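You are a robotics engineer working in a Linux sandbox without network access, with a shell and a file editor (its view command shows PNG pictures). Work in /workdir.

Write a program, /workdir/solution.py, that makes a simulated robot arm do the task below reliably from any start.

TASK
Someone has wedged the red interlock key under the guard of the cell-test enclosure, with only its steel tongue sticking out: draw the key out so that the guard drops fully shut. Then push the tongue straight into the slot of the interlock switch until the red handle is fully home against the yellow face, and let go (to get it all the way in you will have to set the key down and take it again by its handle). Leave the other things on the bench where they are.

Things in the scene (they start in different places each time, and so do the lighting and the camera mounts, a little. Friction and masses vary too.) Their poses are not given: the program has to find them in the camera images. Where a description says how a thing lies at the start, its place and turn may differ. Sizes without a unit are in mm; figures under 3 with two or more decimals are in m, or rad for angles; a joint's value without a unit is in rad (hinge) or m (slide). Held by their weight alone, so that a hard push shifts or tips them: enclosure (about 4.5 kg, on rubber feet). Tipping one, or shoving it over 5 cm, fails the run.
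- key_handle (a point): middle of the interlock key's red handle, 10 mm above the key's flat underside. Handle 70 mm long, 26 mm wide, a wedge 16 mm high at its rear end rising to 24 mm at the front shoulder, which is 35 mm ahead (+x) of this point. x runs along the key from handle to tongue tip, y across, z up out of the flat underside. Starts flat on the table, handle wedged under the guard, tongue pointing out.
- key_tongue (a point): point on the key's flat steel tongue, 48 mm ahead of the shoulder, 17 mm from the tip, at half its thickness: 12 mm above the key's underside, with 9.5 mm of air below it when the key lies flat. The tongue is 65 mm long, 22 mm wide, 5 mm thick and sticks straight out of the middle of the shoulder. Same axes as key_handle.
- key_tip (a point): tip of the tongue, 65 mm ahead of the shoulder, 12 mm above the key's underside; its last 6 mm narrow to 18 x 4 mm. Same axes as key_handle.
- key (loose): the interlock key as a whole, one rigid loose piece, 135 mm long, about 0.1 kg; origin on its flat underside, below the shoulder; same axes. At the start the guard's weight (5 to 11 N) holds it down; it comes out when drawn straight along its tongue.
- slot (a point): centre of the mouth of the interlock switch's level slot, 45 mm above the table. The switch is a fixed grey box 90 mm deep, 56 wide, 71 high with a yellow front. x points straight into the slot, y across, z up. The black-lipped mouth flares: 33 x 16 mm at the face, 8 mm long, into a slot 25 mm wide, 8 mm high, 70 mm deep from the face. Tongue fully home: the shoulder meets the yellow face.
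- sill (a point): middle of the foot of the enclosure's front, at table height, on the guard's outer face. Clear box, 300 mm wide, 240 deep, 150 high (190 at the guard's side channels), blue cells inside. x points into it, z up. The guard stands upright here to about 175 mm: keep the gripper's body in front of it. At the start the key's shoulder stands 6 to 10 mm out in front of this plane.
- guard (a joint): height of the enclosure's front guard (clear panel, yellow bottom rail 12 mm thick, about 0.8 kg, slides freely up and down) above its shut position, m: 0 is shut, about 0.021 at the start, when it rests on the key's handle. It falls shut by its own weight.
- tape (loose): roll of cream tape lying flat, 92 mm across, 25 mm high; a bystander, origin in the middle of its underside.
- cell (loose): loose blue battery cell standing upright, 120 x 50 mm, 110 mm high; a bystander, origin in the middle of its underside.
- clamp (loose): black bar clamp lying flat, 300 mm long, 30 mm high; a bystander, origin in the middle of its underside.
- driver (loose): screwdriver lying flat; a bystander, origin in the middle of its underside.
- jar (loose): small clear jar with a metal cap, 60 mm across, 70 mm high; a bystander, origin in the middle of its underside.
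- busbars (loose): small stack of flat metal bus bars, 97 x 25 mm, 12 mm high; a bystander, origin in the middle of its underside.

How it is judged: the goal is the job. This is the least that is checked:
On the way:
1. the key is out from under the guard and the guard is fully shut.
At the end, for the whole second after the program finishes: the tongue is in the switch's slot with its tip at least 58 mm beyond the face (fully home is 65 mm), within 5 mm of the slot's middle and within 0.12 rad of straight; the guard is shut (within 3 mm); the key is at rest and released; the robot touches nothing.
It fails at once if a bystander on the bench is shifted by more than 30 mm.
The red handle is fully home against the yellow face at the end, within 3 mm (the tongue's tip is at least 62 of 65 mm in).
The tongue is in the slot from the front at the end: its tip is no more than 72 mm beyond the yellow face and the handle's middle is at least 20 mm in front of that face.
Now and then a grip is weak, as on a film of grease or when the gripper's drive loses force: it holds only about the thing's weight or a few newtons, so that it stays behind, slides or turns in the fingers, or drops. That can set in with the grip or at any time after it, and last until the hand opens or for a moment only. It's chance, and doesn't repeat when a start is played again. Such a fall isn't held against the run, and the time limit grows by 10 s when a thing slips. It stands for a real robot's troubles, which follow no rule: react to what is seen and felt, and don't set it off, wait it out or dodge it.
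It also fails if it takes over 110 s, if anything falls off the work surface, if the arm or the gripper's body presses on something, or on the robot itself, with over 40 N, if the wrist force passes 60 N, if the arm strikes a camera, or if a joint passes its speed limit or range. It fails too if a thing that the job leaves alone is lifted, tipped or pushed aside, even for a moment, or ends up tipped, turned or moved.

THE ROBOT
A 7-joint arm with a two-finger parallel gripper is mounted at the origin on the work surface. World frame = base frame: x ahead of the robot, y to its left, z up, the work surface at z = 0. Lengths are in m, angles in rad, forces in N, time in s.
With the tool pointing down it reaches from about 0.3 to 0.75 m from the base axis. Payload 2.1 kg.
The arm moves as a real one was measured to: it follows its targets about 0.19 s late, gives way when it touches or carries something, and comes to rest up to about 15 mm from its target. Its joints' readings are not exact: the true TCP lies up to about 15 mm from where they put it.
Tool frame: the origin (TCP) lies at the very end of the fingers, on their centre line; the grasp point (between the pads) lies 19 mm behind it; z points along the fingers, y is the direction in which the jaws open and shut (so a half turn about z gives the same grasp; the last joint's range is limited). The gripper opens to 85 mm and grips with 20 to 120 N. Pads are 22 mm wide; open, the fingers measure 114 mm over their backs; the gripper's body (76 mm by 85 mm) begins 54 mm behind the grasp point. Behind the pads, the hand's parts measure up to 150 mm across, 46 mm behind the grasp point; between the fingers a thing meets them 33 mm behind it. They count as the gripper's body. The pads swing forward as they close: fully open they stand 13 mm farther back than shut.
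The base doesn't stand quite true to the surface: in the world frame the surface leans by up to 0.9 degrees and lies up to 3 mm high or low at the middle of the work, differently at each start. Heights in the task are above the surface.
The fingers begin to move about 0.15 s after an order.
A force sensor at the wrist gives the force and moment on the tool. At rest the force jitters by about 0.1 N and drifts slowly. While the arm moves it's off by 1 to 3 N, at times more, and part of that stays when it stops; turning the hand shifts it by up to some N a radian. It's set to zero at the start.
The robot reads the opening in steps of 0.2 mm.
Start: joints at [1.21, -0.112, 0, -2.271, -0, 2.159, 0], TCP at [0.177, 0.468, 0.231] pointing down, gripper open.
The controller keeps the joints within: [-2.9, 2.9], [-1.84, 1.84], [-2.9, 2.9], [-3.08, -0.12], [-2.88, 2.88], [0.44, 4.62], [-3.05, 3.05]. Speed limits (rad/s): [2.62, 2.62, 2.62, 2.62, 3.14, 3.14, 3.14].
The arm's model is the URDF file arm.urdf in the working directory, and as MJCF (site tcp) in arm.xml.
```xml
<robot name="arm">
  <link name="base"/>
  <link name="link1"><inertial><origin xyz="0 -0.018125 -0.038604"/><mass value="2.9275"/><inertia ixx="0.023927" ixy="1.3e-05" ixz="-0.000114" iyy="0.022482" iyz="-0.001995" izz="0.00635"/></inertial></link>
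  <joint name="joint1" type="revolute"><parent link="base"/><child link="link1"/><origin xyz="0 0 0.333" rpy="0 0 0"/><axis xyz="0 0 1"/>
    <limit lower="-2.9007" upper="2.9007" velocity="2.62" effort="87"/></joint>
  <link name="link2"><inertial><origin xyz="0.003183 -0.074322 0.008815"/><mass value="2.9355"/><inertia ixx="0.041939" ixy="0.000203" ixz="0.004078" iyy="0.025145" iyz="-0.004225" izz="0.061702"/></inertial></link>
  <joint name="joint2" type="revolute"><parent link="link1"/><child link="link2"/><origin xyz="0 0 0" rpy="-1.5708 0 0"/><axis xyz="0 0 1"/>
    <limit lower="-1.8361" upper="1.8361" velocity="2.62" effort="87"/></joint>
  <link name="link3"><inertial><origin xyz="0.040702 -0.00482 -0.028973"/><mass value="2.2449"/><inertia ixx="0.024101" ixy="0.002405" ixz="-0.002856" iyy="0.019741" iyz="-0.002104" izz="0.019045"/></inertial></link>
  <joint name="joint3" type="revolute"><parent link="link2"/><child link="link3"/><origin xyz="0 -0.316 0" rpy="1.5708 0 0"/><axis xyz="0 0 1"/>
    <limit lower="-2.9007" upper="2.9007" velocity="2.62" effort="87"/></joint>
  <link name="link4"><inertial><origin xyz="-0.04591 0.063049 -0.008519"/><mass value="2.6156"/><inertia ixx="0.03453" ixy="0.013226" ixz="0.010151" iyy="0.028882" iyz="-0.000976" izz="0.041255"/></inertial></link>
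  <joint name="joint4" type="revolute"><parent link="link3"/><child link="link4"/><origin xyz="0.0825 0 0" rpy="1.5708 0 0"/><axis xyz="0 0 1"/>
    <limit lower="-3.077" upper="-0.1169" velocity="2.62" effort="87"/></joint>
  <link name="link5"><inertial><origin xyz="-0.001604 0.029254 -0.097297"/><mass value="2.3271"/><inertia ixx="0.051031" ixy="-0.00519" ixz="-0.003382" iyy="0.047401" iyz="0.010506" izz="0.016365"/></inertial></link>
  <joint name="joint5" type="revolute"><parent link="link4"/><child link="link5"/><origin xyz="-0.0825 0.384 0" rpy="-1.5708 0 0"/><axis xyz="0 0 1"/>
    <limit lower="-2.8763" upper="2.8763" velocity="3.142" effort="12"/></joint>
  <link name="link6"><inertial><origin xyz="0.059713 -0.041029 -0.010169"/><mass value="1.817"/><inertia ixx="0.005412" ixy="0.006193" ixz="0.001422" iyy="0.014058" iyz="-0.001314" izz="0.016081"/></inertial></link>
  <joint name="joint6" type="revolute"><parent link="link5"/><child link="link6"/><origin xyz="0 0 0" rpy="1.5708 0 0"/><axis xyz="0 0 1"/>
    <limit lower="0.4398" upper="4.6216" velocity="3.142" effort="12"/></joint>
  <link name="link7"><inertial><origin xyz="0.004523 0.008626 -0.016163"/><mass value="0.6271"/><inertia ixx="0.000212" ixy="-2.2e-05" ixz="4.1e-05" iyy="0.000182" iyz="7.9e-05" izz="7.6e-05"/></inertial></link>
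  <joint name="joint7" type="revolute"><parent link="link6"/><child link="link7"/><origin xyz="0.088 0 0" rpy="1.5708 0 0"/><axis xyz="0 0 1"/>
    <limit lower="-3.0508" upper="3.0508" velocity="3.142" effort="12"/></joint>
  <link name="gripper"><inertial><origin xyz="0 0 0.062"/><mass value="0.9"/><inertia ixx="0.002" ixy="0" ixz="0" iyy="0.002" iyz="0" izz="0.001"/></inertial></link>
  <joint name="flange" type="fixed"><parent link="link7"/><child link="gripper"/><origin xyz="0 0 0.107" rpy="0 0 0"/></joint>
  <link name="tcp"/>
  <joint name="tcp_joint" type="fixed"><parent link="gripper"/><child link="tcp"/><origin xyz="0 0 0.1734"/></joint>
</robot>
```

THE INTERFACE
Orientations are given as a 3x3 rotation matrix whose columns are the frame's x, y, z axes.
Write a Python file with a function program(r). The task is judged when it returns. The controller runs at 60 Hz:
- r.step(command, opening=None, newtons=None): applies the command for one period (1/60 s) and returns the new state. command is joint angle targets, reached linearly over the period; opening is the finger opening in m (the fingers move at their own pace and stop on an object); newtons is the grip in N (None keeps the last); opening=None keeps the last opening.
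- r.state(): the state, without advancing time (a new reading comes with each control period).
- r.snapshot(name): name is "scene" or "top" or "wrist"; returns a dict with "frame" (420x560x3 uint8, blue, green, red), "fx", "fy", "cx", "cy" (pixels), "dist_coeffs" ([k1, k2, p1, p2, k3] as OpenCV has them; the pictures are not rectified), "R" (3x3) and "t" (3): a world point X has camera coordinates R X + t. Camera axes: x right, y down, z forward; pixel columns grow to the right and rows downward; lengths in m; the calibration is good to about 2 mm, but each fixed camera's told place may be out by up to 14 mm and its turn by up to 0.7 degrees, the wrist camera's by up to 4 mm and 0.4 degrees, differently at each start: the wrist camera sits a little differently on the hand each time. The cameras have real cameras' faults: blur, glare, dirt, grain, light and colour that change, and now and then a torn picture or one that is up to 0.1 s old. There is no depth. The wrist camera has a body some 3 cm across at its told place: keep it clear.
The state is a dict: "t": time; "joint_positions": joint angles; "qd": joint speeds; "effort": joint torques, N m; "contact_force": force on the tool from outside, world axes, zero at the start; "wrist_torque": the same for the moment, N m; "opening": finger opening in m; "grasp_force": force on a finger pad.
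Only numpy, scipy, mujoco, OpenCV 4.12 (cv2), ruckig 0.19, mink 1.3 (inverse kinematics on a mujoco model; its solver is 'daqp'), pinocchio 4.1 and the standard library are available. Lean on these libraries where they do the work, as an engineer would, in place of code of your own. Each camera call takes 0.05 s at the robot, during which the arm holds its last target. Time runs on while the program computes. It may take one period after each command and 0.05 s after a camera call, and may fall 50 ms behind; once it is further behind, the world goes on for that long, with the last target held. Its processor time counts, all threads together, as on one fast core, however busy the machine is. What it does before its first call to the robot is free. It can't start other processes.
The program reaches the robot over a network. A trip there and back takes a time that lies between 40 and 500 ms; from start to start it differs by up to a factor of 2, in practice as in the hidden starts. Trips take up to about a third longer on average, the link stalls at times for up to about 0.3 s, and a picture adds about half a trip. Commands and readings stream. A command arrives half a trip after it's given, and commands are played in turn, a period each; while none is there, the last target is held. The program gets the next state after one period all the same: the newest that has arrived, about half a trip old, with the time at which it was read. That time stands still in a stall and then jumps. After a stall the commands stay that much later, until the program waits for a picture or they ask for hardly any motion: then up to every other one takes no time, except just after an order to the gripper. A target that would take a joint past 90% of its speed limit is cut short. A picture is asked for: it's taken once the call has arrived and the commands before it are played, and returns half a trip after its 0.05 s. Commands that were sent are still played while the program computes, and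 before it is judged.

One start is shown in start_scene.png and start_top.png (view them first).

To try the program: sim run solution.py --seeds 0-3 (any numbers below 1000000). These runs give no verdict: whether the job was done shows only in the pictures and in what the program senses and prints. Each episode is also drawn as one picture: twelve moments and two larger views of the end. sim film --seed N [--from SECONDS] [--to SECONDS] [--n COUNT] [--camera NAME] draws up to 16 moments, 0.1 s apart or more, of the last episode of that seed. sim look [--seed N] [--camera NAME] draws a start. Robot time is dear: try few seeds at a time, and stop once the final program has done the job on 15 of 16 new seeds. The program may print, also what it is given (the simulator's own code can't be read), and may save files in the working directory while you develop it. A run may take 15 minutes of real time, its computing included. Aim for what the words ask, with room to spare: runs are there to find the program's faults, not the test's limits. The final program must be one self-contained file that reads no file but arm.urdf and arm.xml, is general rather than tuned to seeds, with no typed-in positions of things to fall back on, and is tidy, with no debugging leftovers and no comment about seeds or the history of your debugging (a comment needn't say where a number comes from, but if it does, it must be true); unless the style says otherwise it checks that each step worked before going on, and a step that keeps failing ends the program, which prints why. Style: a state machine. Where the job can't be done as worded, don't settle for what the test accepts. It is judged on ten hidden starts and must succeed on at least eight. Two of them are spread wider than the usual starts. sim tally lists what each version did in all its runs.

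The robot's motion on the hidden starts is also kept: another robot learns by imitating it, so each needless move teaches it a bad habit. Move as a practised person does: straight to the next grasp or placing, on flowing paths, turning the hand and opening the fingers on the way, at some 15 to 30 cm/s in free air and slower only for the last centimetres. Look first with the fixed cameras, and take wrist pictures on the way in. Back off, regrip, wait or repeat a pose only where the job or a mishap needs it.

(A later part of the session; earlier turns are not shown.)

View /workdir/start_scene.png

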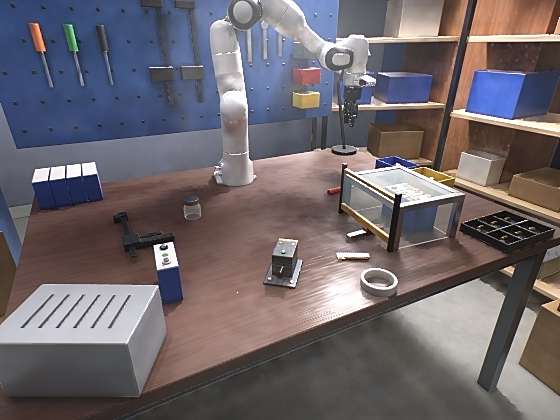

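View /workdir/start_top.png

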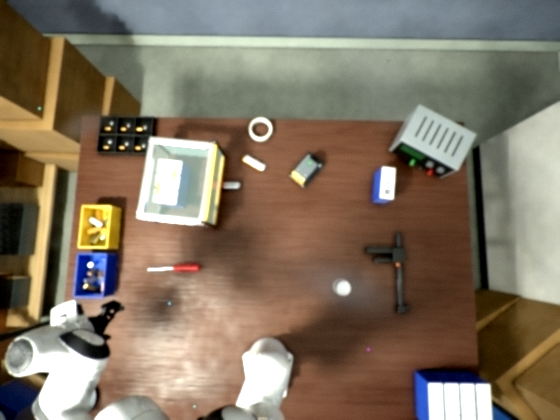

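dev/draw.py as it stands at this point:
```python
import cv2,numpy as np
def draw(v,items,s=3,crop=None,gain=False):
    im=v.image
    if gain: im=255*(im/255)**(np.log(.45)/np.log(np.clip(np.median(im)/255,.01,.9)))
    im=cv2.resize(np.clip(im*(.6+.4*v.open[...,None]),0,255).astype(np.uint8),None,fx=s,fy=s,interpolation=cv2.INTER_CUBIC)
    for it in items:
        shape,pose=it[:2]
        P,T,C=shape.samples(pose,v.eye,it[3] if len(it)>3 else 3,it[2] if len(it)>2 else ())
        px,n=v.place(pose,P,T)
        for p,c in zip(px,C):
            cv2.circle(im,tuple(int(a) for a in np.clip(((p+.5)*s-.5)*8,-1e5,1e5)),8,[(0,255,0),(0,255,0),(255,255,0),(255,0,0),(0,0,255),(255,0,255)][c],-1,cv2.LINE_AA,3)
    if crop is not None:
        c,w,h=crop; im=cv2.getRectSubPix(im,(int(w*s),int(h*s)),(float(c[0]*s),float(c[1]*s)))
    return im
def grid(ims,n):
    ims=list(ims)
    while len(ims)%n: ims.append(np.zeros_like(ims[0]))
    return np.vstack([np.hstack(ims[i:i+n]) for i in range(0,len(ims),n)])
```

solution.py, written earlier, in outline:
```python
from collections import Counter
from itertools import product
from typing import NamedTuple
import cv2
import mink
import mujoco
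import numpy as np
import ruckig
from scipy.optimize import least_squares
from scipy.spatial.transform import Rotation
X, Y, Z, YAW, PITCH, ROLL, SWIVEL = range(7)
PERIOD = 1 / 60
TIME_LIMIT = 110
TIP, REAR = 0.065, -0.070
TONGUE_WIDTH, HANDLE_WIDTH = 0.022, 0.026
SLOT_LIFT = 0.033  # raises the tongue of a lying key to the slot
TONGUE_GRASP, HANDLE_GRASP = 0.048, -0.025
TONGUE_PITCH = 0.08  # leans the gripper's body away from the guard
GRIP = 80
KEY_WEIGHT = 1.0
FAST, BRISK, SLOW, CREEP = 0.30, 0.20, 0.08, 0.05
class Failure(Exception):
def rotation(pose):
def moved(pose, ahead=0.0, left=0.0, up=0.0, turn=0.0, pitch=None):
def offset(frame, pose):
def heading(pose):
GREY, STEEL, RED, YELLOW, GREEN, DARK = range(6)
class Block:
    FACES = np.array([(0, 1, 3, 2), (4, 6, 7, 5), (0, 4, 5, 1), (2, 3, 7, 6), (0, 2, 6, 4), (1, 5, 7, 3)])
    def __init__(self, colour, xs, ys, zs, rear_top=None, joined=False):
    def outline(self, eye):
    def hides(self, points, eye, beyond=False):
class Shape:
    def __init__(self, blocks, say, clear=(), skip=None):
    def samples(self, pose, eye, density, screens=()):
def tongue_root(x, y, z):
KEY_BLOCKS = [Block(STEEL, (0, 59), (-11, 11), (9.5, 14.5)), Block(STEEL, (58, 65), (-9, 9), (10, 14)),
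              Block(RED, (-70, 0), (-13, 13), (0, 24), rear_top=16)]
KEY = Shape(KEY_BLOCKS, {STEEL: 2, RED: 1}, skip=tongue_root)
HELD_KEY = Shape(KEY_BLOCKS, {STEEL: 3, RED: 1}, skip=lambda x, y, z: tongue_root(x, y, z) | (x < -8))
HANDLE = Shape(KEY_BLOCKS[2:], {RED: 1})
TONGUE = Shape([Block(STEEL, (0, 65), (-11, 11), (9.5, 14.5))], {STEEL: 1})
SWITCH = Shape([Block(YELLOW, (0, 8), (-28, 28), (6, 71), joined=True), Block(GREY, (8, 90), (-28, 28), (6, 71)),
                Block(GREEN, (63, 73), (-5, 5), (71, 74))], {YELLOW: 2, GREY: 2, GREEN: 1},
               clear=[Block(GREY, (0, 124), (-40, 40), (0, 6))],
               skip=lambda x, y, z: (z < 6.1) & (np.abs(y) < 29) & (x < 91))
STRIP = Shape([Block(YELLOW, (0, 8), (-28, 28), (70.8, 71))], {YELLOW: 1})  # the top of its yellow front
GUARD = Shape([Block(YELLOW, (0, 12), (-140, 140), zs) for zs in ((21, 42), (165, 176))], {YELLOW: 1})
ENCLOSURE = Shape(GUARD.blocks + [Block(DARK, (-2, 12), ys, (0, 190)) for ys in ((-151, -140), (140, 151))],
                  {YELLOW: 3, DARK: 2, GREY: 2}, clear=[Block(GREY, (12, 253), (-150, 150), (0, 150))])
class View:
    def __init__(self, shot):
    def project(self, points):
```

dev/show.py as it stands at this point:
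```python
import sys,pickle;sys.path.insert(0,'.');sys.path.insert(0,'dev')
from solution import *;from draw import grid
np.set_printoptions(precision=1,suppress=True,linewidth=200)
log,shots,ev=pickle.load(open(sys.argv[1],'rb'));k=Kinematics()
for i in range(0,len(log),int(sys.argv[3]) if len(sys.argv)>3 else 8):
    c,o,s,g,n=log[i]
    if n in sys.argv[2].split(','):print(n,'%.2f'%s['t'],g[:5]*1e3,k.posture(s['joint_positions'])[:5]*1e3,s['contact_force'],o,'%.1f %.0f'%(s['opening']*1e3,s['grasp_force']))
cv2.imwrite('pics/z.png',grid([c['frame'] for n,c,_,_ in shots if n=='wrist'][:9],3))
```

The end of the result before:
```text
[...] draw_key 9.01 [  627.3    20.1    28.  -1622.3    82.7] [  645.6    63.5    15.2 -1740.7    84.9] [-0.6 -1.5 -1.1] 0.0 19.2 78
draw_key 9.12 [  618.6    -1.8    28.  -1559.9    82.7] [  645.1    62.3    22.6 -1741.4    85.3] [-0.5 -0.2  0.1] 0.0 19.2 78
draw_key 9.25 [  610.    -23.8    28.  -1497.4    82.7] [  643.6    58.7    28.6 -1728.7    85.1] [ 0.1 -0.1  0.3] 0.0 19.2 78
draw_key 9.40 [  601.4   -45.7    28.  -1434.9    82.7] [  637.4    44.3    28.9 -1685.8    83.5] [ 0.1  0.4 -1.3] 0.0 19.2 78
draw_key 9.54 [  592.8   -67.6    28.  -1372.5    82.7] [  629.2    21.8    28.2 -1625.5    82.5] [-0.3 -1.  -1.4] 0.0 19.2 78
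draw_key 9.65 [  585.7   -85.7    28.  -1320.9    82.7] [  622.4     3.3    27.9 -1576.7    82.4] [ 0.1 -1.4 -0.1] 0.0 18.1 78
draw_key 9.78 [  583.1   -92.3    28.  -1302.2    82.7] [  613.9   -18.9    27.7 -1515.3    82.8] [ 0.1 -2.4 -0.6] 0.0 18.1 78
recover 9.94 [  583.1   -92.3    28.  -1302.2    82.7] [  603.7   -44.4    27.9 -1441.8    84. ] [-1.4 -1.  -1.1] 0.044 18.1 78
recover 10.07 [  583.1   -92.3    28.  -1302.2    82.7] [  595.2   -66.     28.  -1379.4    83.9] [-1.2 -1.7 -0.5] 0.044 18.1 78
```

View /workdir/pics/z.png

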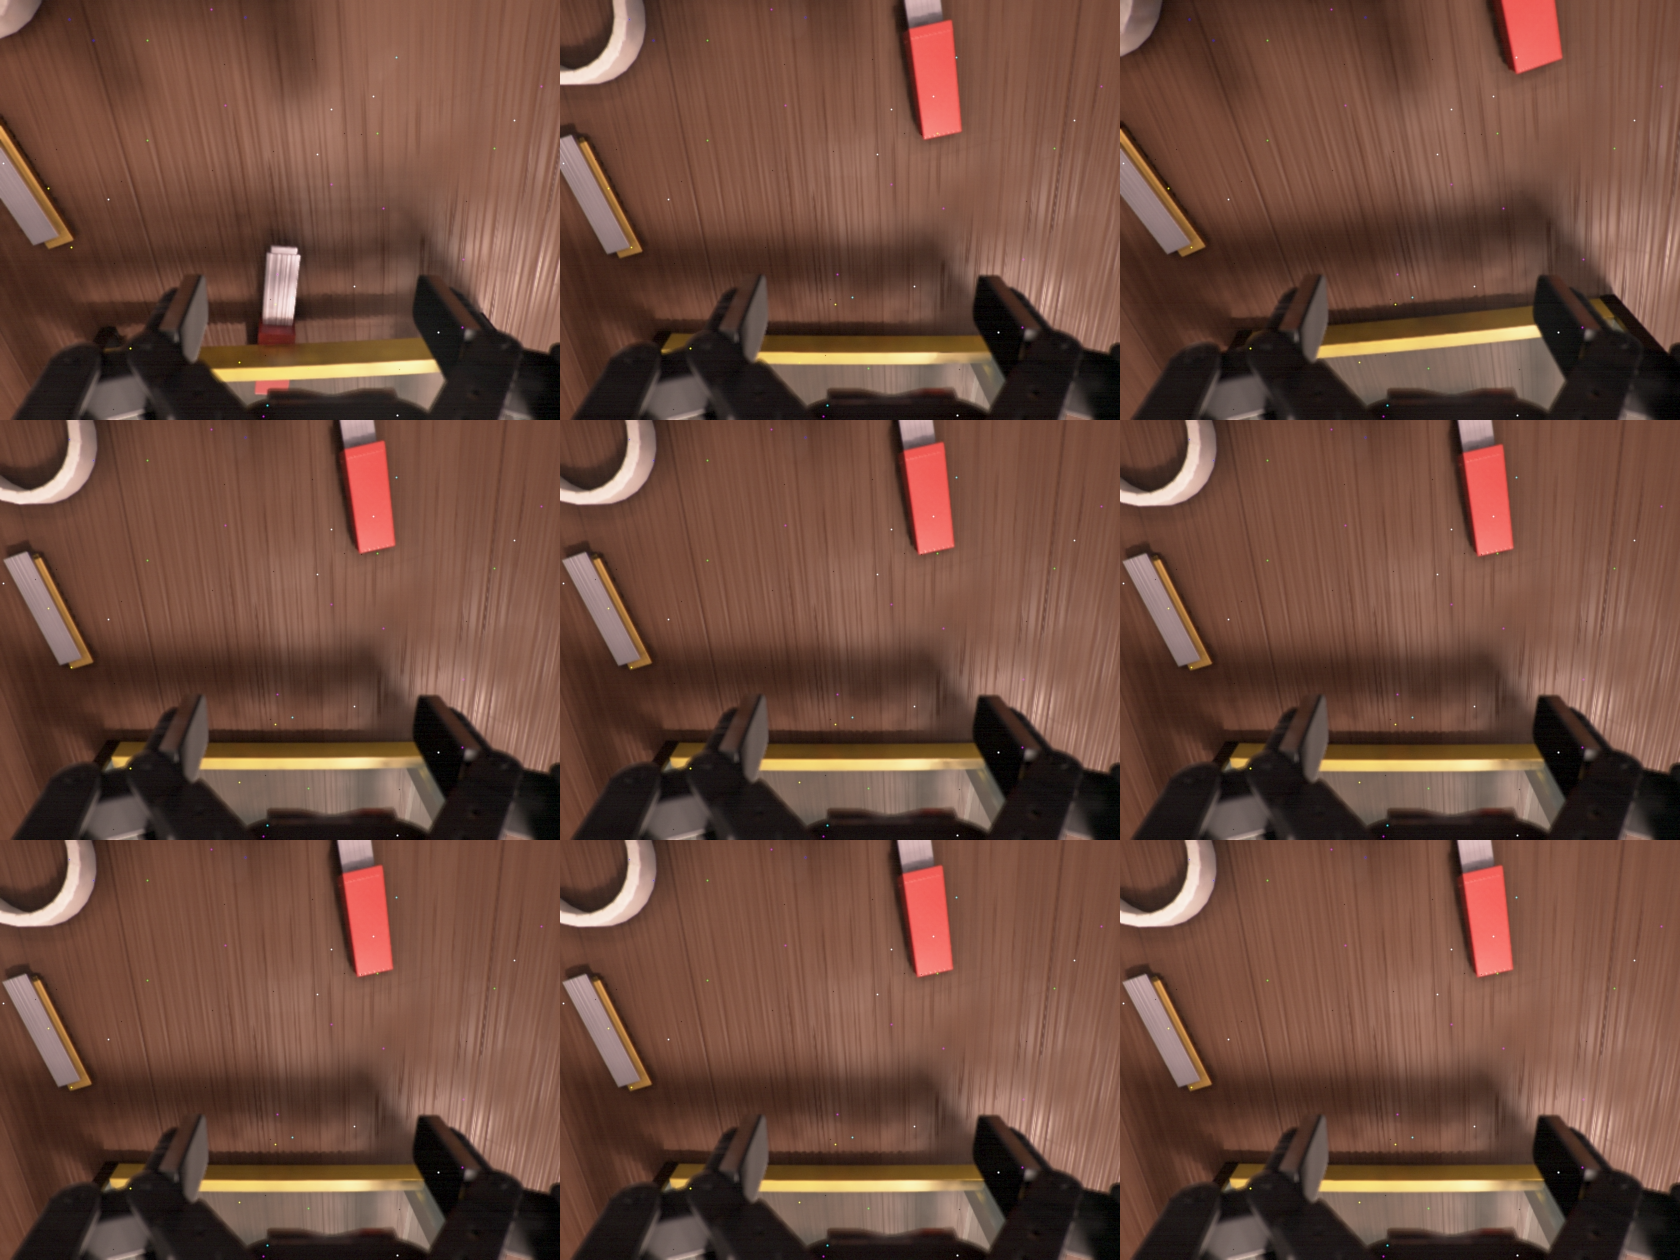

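```bash
cd /workdir; cat > dev/replay.py <<'E'
import sys,pickle;sys.path.insert(0,'.');sys.path.insert(0,'dev')
import solution
from solution import *;from draw import grid
np.set_printoptions(precision=4,suppress=True,linewidth=200)
def overlay(v,items,s=1.5):
    im=cv2.resize(np.clip(v.image,0,255).astype(np.uint8),None,fx=s,fy=s,interpolation=cv2.INTER_CUBIC)
    for shape,pose,scr in items:
        P,T,C=shape.samples(pose,v.eye,2,scr);px,n=v.place(pose,P,T)
        for p in px:cv2.circle(im,tuple(int(a) for a in np.clip(((p+.5)*s-.5)*8,-1e5,1e5)),8,(255,128,0) if shape is STRIP else (0,255,0),-1,cv2.LINE_AA,3)
    return im
class Rp:
    def __init__(s,ev):s.ev=ev;s.i=0
    def nx(s,k):
        while s.ev[s.i][0]!=k:
            if s.ev[s.i][0]=='shot' and k!='shot':return s.last
            s.i+=1
        x=s.ev[s.i][1];s.i+=1
        if k!='shot':s.last=x
        return x
    def state(s):return s.nx('state') if s.ev[s.i][0]=='state' or not hasattr(s,'last') else s.last
    def step(s,*a):return s.nx('step')
    def snapshot(s,n):return s.nx('shot')
def replay(f):
    log,shots,ev=pickle.load(open(f,'rb'));fits={};of=View.fit
    def fit(v,shape,pose,spread,screens=(),density=3):
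        r=of(v,shape,pose,spread,screens,density)
        if v.eye[2]<.5:fits.setdefault(v,{})[shape]=(shape,r[0].copy(),screens)
        return r
    View.fit=fit
    try:program(Rp(ev))
    except IndexError:print('end of log')
    View.fit=of
    F=np.array([l[2]['contact_force'] for l in log]);i=np.linalg.norm(F,axis=1).argmax();print('peak',F[i],log[i][2]['t'],log[i][4])
    return [overlay(v,d.values()) for v,d in fits.items()]
if __name__=='__main__':
    ims=[]
    for f in sys.argv[1:]:print(f);ims+=replay(f)
    cv2.imwrite('pics/z.png',grid([i[:,200:700] for i in ims],4))
E
python dev/replay.py data/run_22479790.pkl; python dev/show.py data/run_22479790.pkl push_in,release,find_key 6 | awk '$2>20.3 || ($2>12&&$2<13.5)'; python dev/replay.py data/run_22479790.pkl >/dev/null
```

View /workdir/pics/z.png

```text
data/run_22479790.pkl
take [0.0007 0.0008 0.0012 0.0006] 0.001 0.019367000000000002
guard 0.89 0.018 0.92
sight [-0.0048  0.      0.0007  0.0306] 1.0 dz 0.0075
take [ 0.0001  0.001  -0.      0.0009] 0.0 0.024978
line_up [-0.0012  0.0022 -0.0008  0.0125] -0.004 0.0006 0.87
  strip [-0.0004  0.001   0.     -0.0029] 0.67 key [-0.0766  0.0043  0.0332  0.0167]
push 4 -0.0002 3.5 [0.0002 0.     0.0009 0.0007]
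inspect [-0.0001  0.0018  0.     -0.0002] -0.044 0.99
23.0 s: done, the guard is shut and the key is home
peak [-12.4232   2.3977  37.9781] 16.4417 take_handle
find_key 12.45 [ 415.5  -92.4    5.4 -824.5   81.4] [ 416.5  -90.3    4.7 -822.7   83.2] [-1.4 -0.  -0.1] 0.036 36.0 0
find_key 12.53 [ 415.5  -92.4    8.1 -824.5   81.4] [ 416.5  -90.3    4.7 -822.7   83.1] [-1.5  0.3 -0.2] 0.036 36.0 0
find_key 12.63 [ 415.5  -92.4   16.3 -824.5   81.4] [ 416.5  -90.3    4.7 -822.7   83.2] [-1.4  0.2 -0.1] 0.036 36.0 0
find_key 12.76 [ 415.5  -92.4   27.9 -824.5   81.4] [ 416.5  -90.3    4.7 -822.7   83.2] [-1.6  0.3 -0.1] 0.065 36.0 0
find_key 12.87 [ 414.7  -91.9   39.2 -824.5   77.9] [ 416.5  -90.3    4.7 -822.7   83.2] [-1.4  0.  -0.1] 0.065 36.0 0
find_key 12.95 [ 411.6  -89.9   48.7 -824.6   64.6] [ 416.5  -90.3    4.7 -822.7   83.2] [-1.3  0.2 -0.4] 0.065 36.0 0
find_key 13.03 [ 406.5  -86.6   57.4 -824.8   42.5] [ 416.5  -90.3    4.7 -822.7   83.2] [-1.3  0.1 -0.2] 0.065 36.0 0
find_key 13.13 [ 401.1  -83.3   65.7 -824.9   19.7] [ 416.8  -90.4    5.  -822.7   82.5] [-1.7  0.1 -0.6] 0.065 36.0 0
find_key 13.26 [ 397.7  -81.1   71.2 -825.     4.8] [ 417.   -89.9   10.9 -821.9   84.8] [-2.  -0.4 -1.7] 0.065 36.0 0
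find_key 13.37 [ 396.6  -80.4   73.  -825.1    0.2] [ 417.1  -89.6   22.6 -821.4   86.6] [-1.  -0.2  0.5] 0.065 36.0 0
find_key 13.45 [ 396.6  -80.4   73.  -825.1   -0. ] [ 417.7  -89.7   31.9 -821.4   84.5] [-1.  -0.1  0.4] 0.065 40.7 0
push_in 20.32 [ 436.6 -119.    37.7 -805.8    0.3] [ 431.3 -112.2   39.  -807.7   -4.8] [-2.4  0.3 -1.7] 0.0 24.1 81
push_in 20.39 [ 436.6 -119.    37.7 -805.8    0.3] [ 433.7 -115.    39.  -807.8   -4.7] [-2.2 -0.4 -1.6] 0.0 24.1 81
push_in 20.51 [ 436.6 -119.    37.7 -805.8    0.3] [ 433.9 -116.2   38.5 -805.2    3.6] [-4.7  2.9  1.2] 0.0 24.1 81
release 20.62 [ 433.9 -116.2   38.6 -805.1    4.2] [ 434.  -116.2   38.6 -805.1    4.2] [-4.3  2.6  0.3] 0.05 24.1 81
release 20.70 [ 433.9 -116.2   38.6 -805.1    4.2] [ 434.  -116.2   38.6 -805.     4.2] [-5.2  3.3  0.2] 0.05 24.1 81
release 20.73 [ 433.9 -116.2   38.6 -805.1    4.2] [ 434.  -116.2   38.6 -805.     4.1] [-5.5  3.4  0. ] 0.05 24.1 81
release 20.91 [ 433.9 -116.2   38.6 -805.1    4.2] [ 434.  -116.2   38.6 -804.9    4.1] [-5.5  3.7 -0.3] 0.05 24.1 81
release 21.01 [ 433.9 -116.1   38.8 -805.1    4.2] [ 434.  -116.3   38.6 -804.9    4.1] [-5.6  3.8 -0.2] 0.05 24.1 81
release 21.12 [ 433.2 -115.4   42.2 -805.1    3.8] [ 434.  -116.2   38.6 -804.9    4.1] [-5.6  3.9 -0.3] 0.05 24.1 81
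release 21.19 [ 431.5 -113.7   50.9 -805.1    2.7] [ 434.1 -116.3   38.7 -804.9    4.1] [-5.5  4.1 -0.4] 0.05 24.1 81
release 21.32 [ 429.2 -111.3   61.9 -805.1    1.4] [ 433.9 -116.2   38.6 -804.9    4.3] [-3.5  2.9 -1. ] 0.065 25.5 27
release 21.43 [ 425.6 -107.9   71.5 -804.6    0.4] [ 434.  -116.3   38.6 -805.1    4.1] [-1.1  0.1 -0.3] 0.065 39.8 0
release 21.52 [ 419.1 -102.    78.  -803.3    0. ] [ 433.9 -116.3   38.6 -805.1    4.1] [-1.1  0.  -0.4] 0.065 50.0 0
release 21.62 [ 409.4  -93.3   84.  -801.    -0. ] [ 433.9 -116.3   38.6 -805.1    4.1] [-1.4 -0.1 -0.6] 0.065 50.0 0
release 21.72 [ 398.   -83.2   90.7 -798.4   -0. ] [ 434.  -116.3   39.1 -805.2    3.8] [-0.9  0.  -0.3] 0.065 50.0 0
release 21.82 [ 388.4  -74.7   96.3 -796.2   -0. ] [ 432.4 -115.8   43.5 -804.9    4.5] [-1.3 -0.5 -0.8] 0.065 50.0 0
release 21.92 [ 382.7  -69.6   99.7 -794.9   -0. ] [ 430.6 -114.4   51.7 -804.8    4.6] [-1.5  0.3 -0.6] 0.065 50.0 0
release 22.02 [ 381.   -68.   100.7 -794.5   -0. ] [ 428.5 -112.3   62.4 -804.6    3.8] [-1.2  0.4 -0.4] 0.065 54.7 0
```

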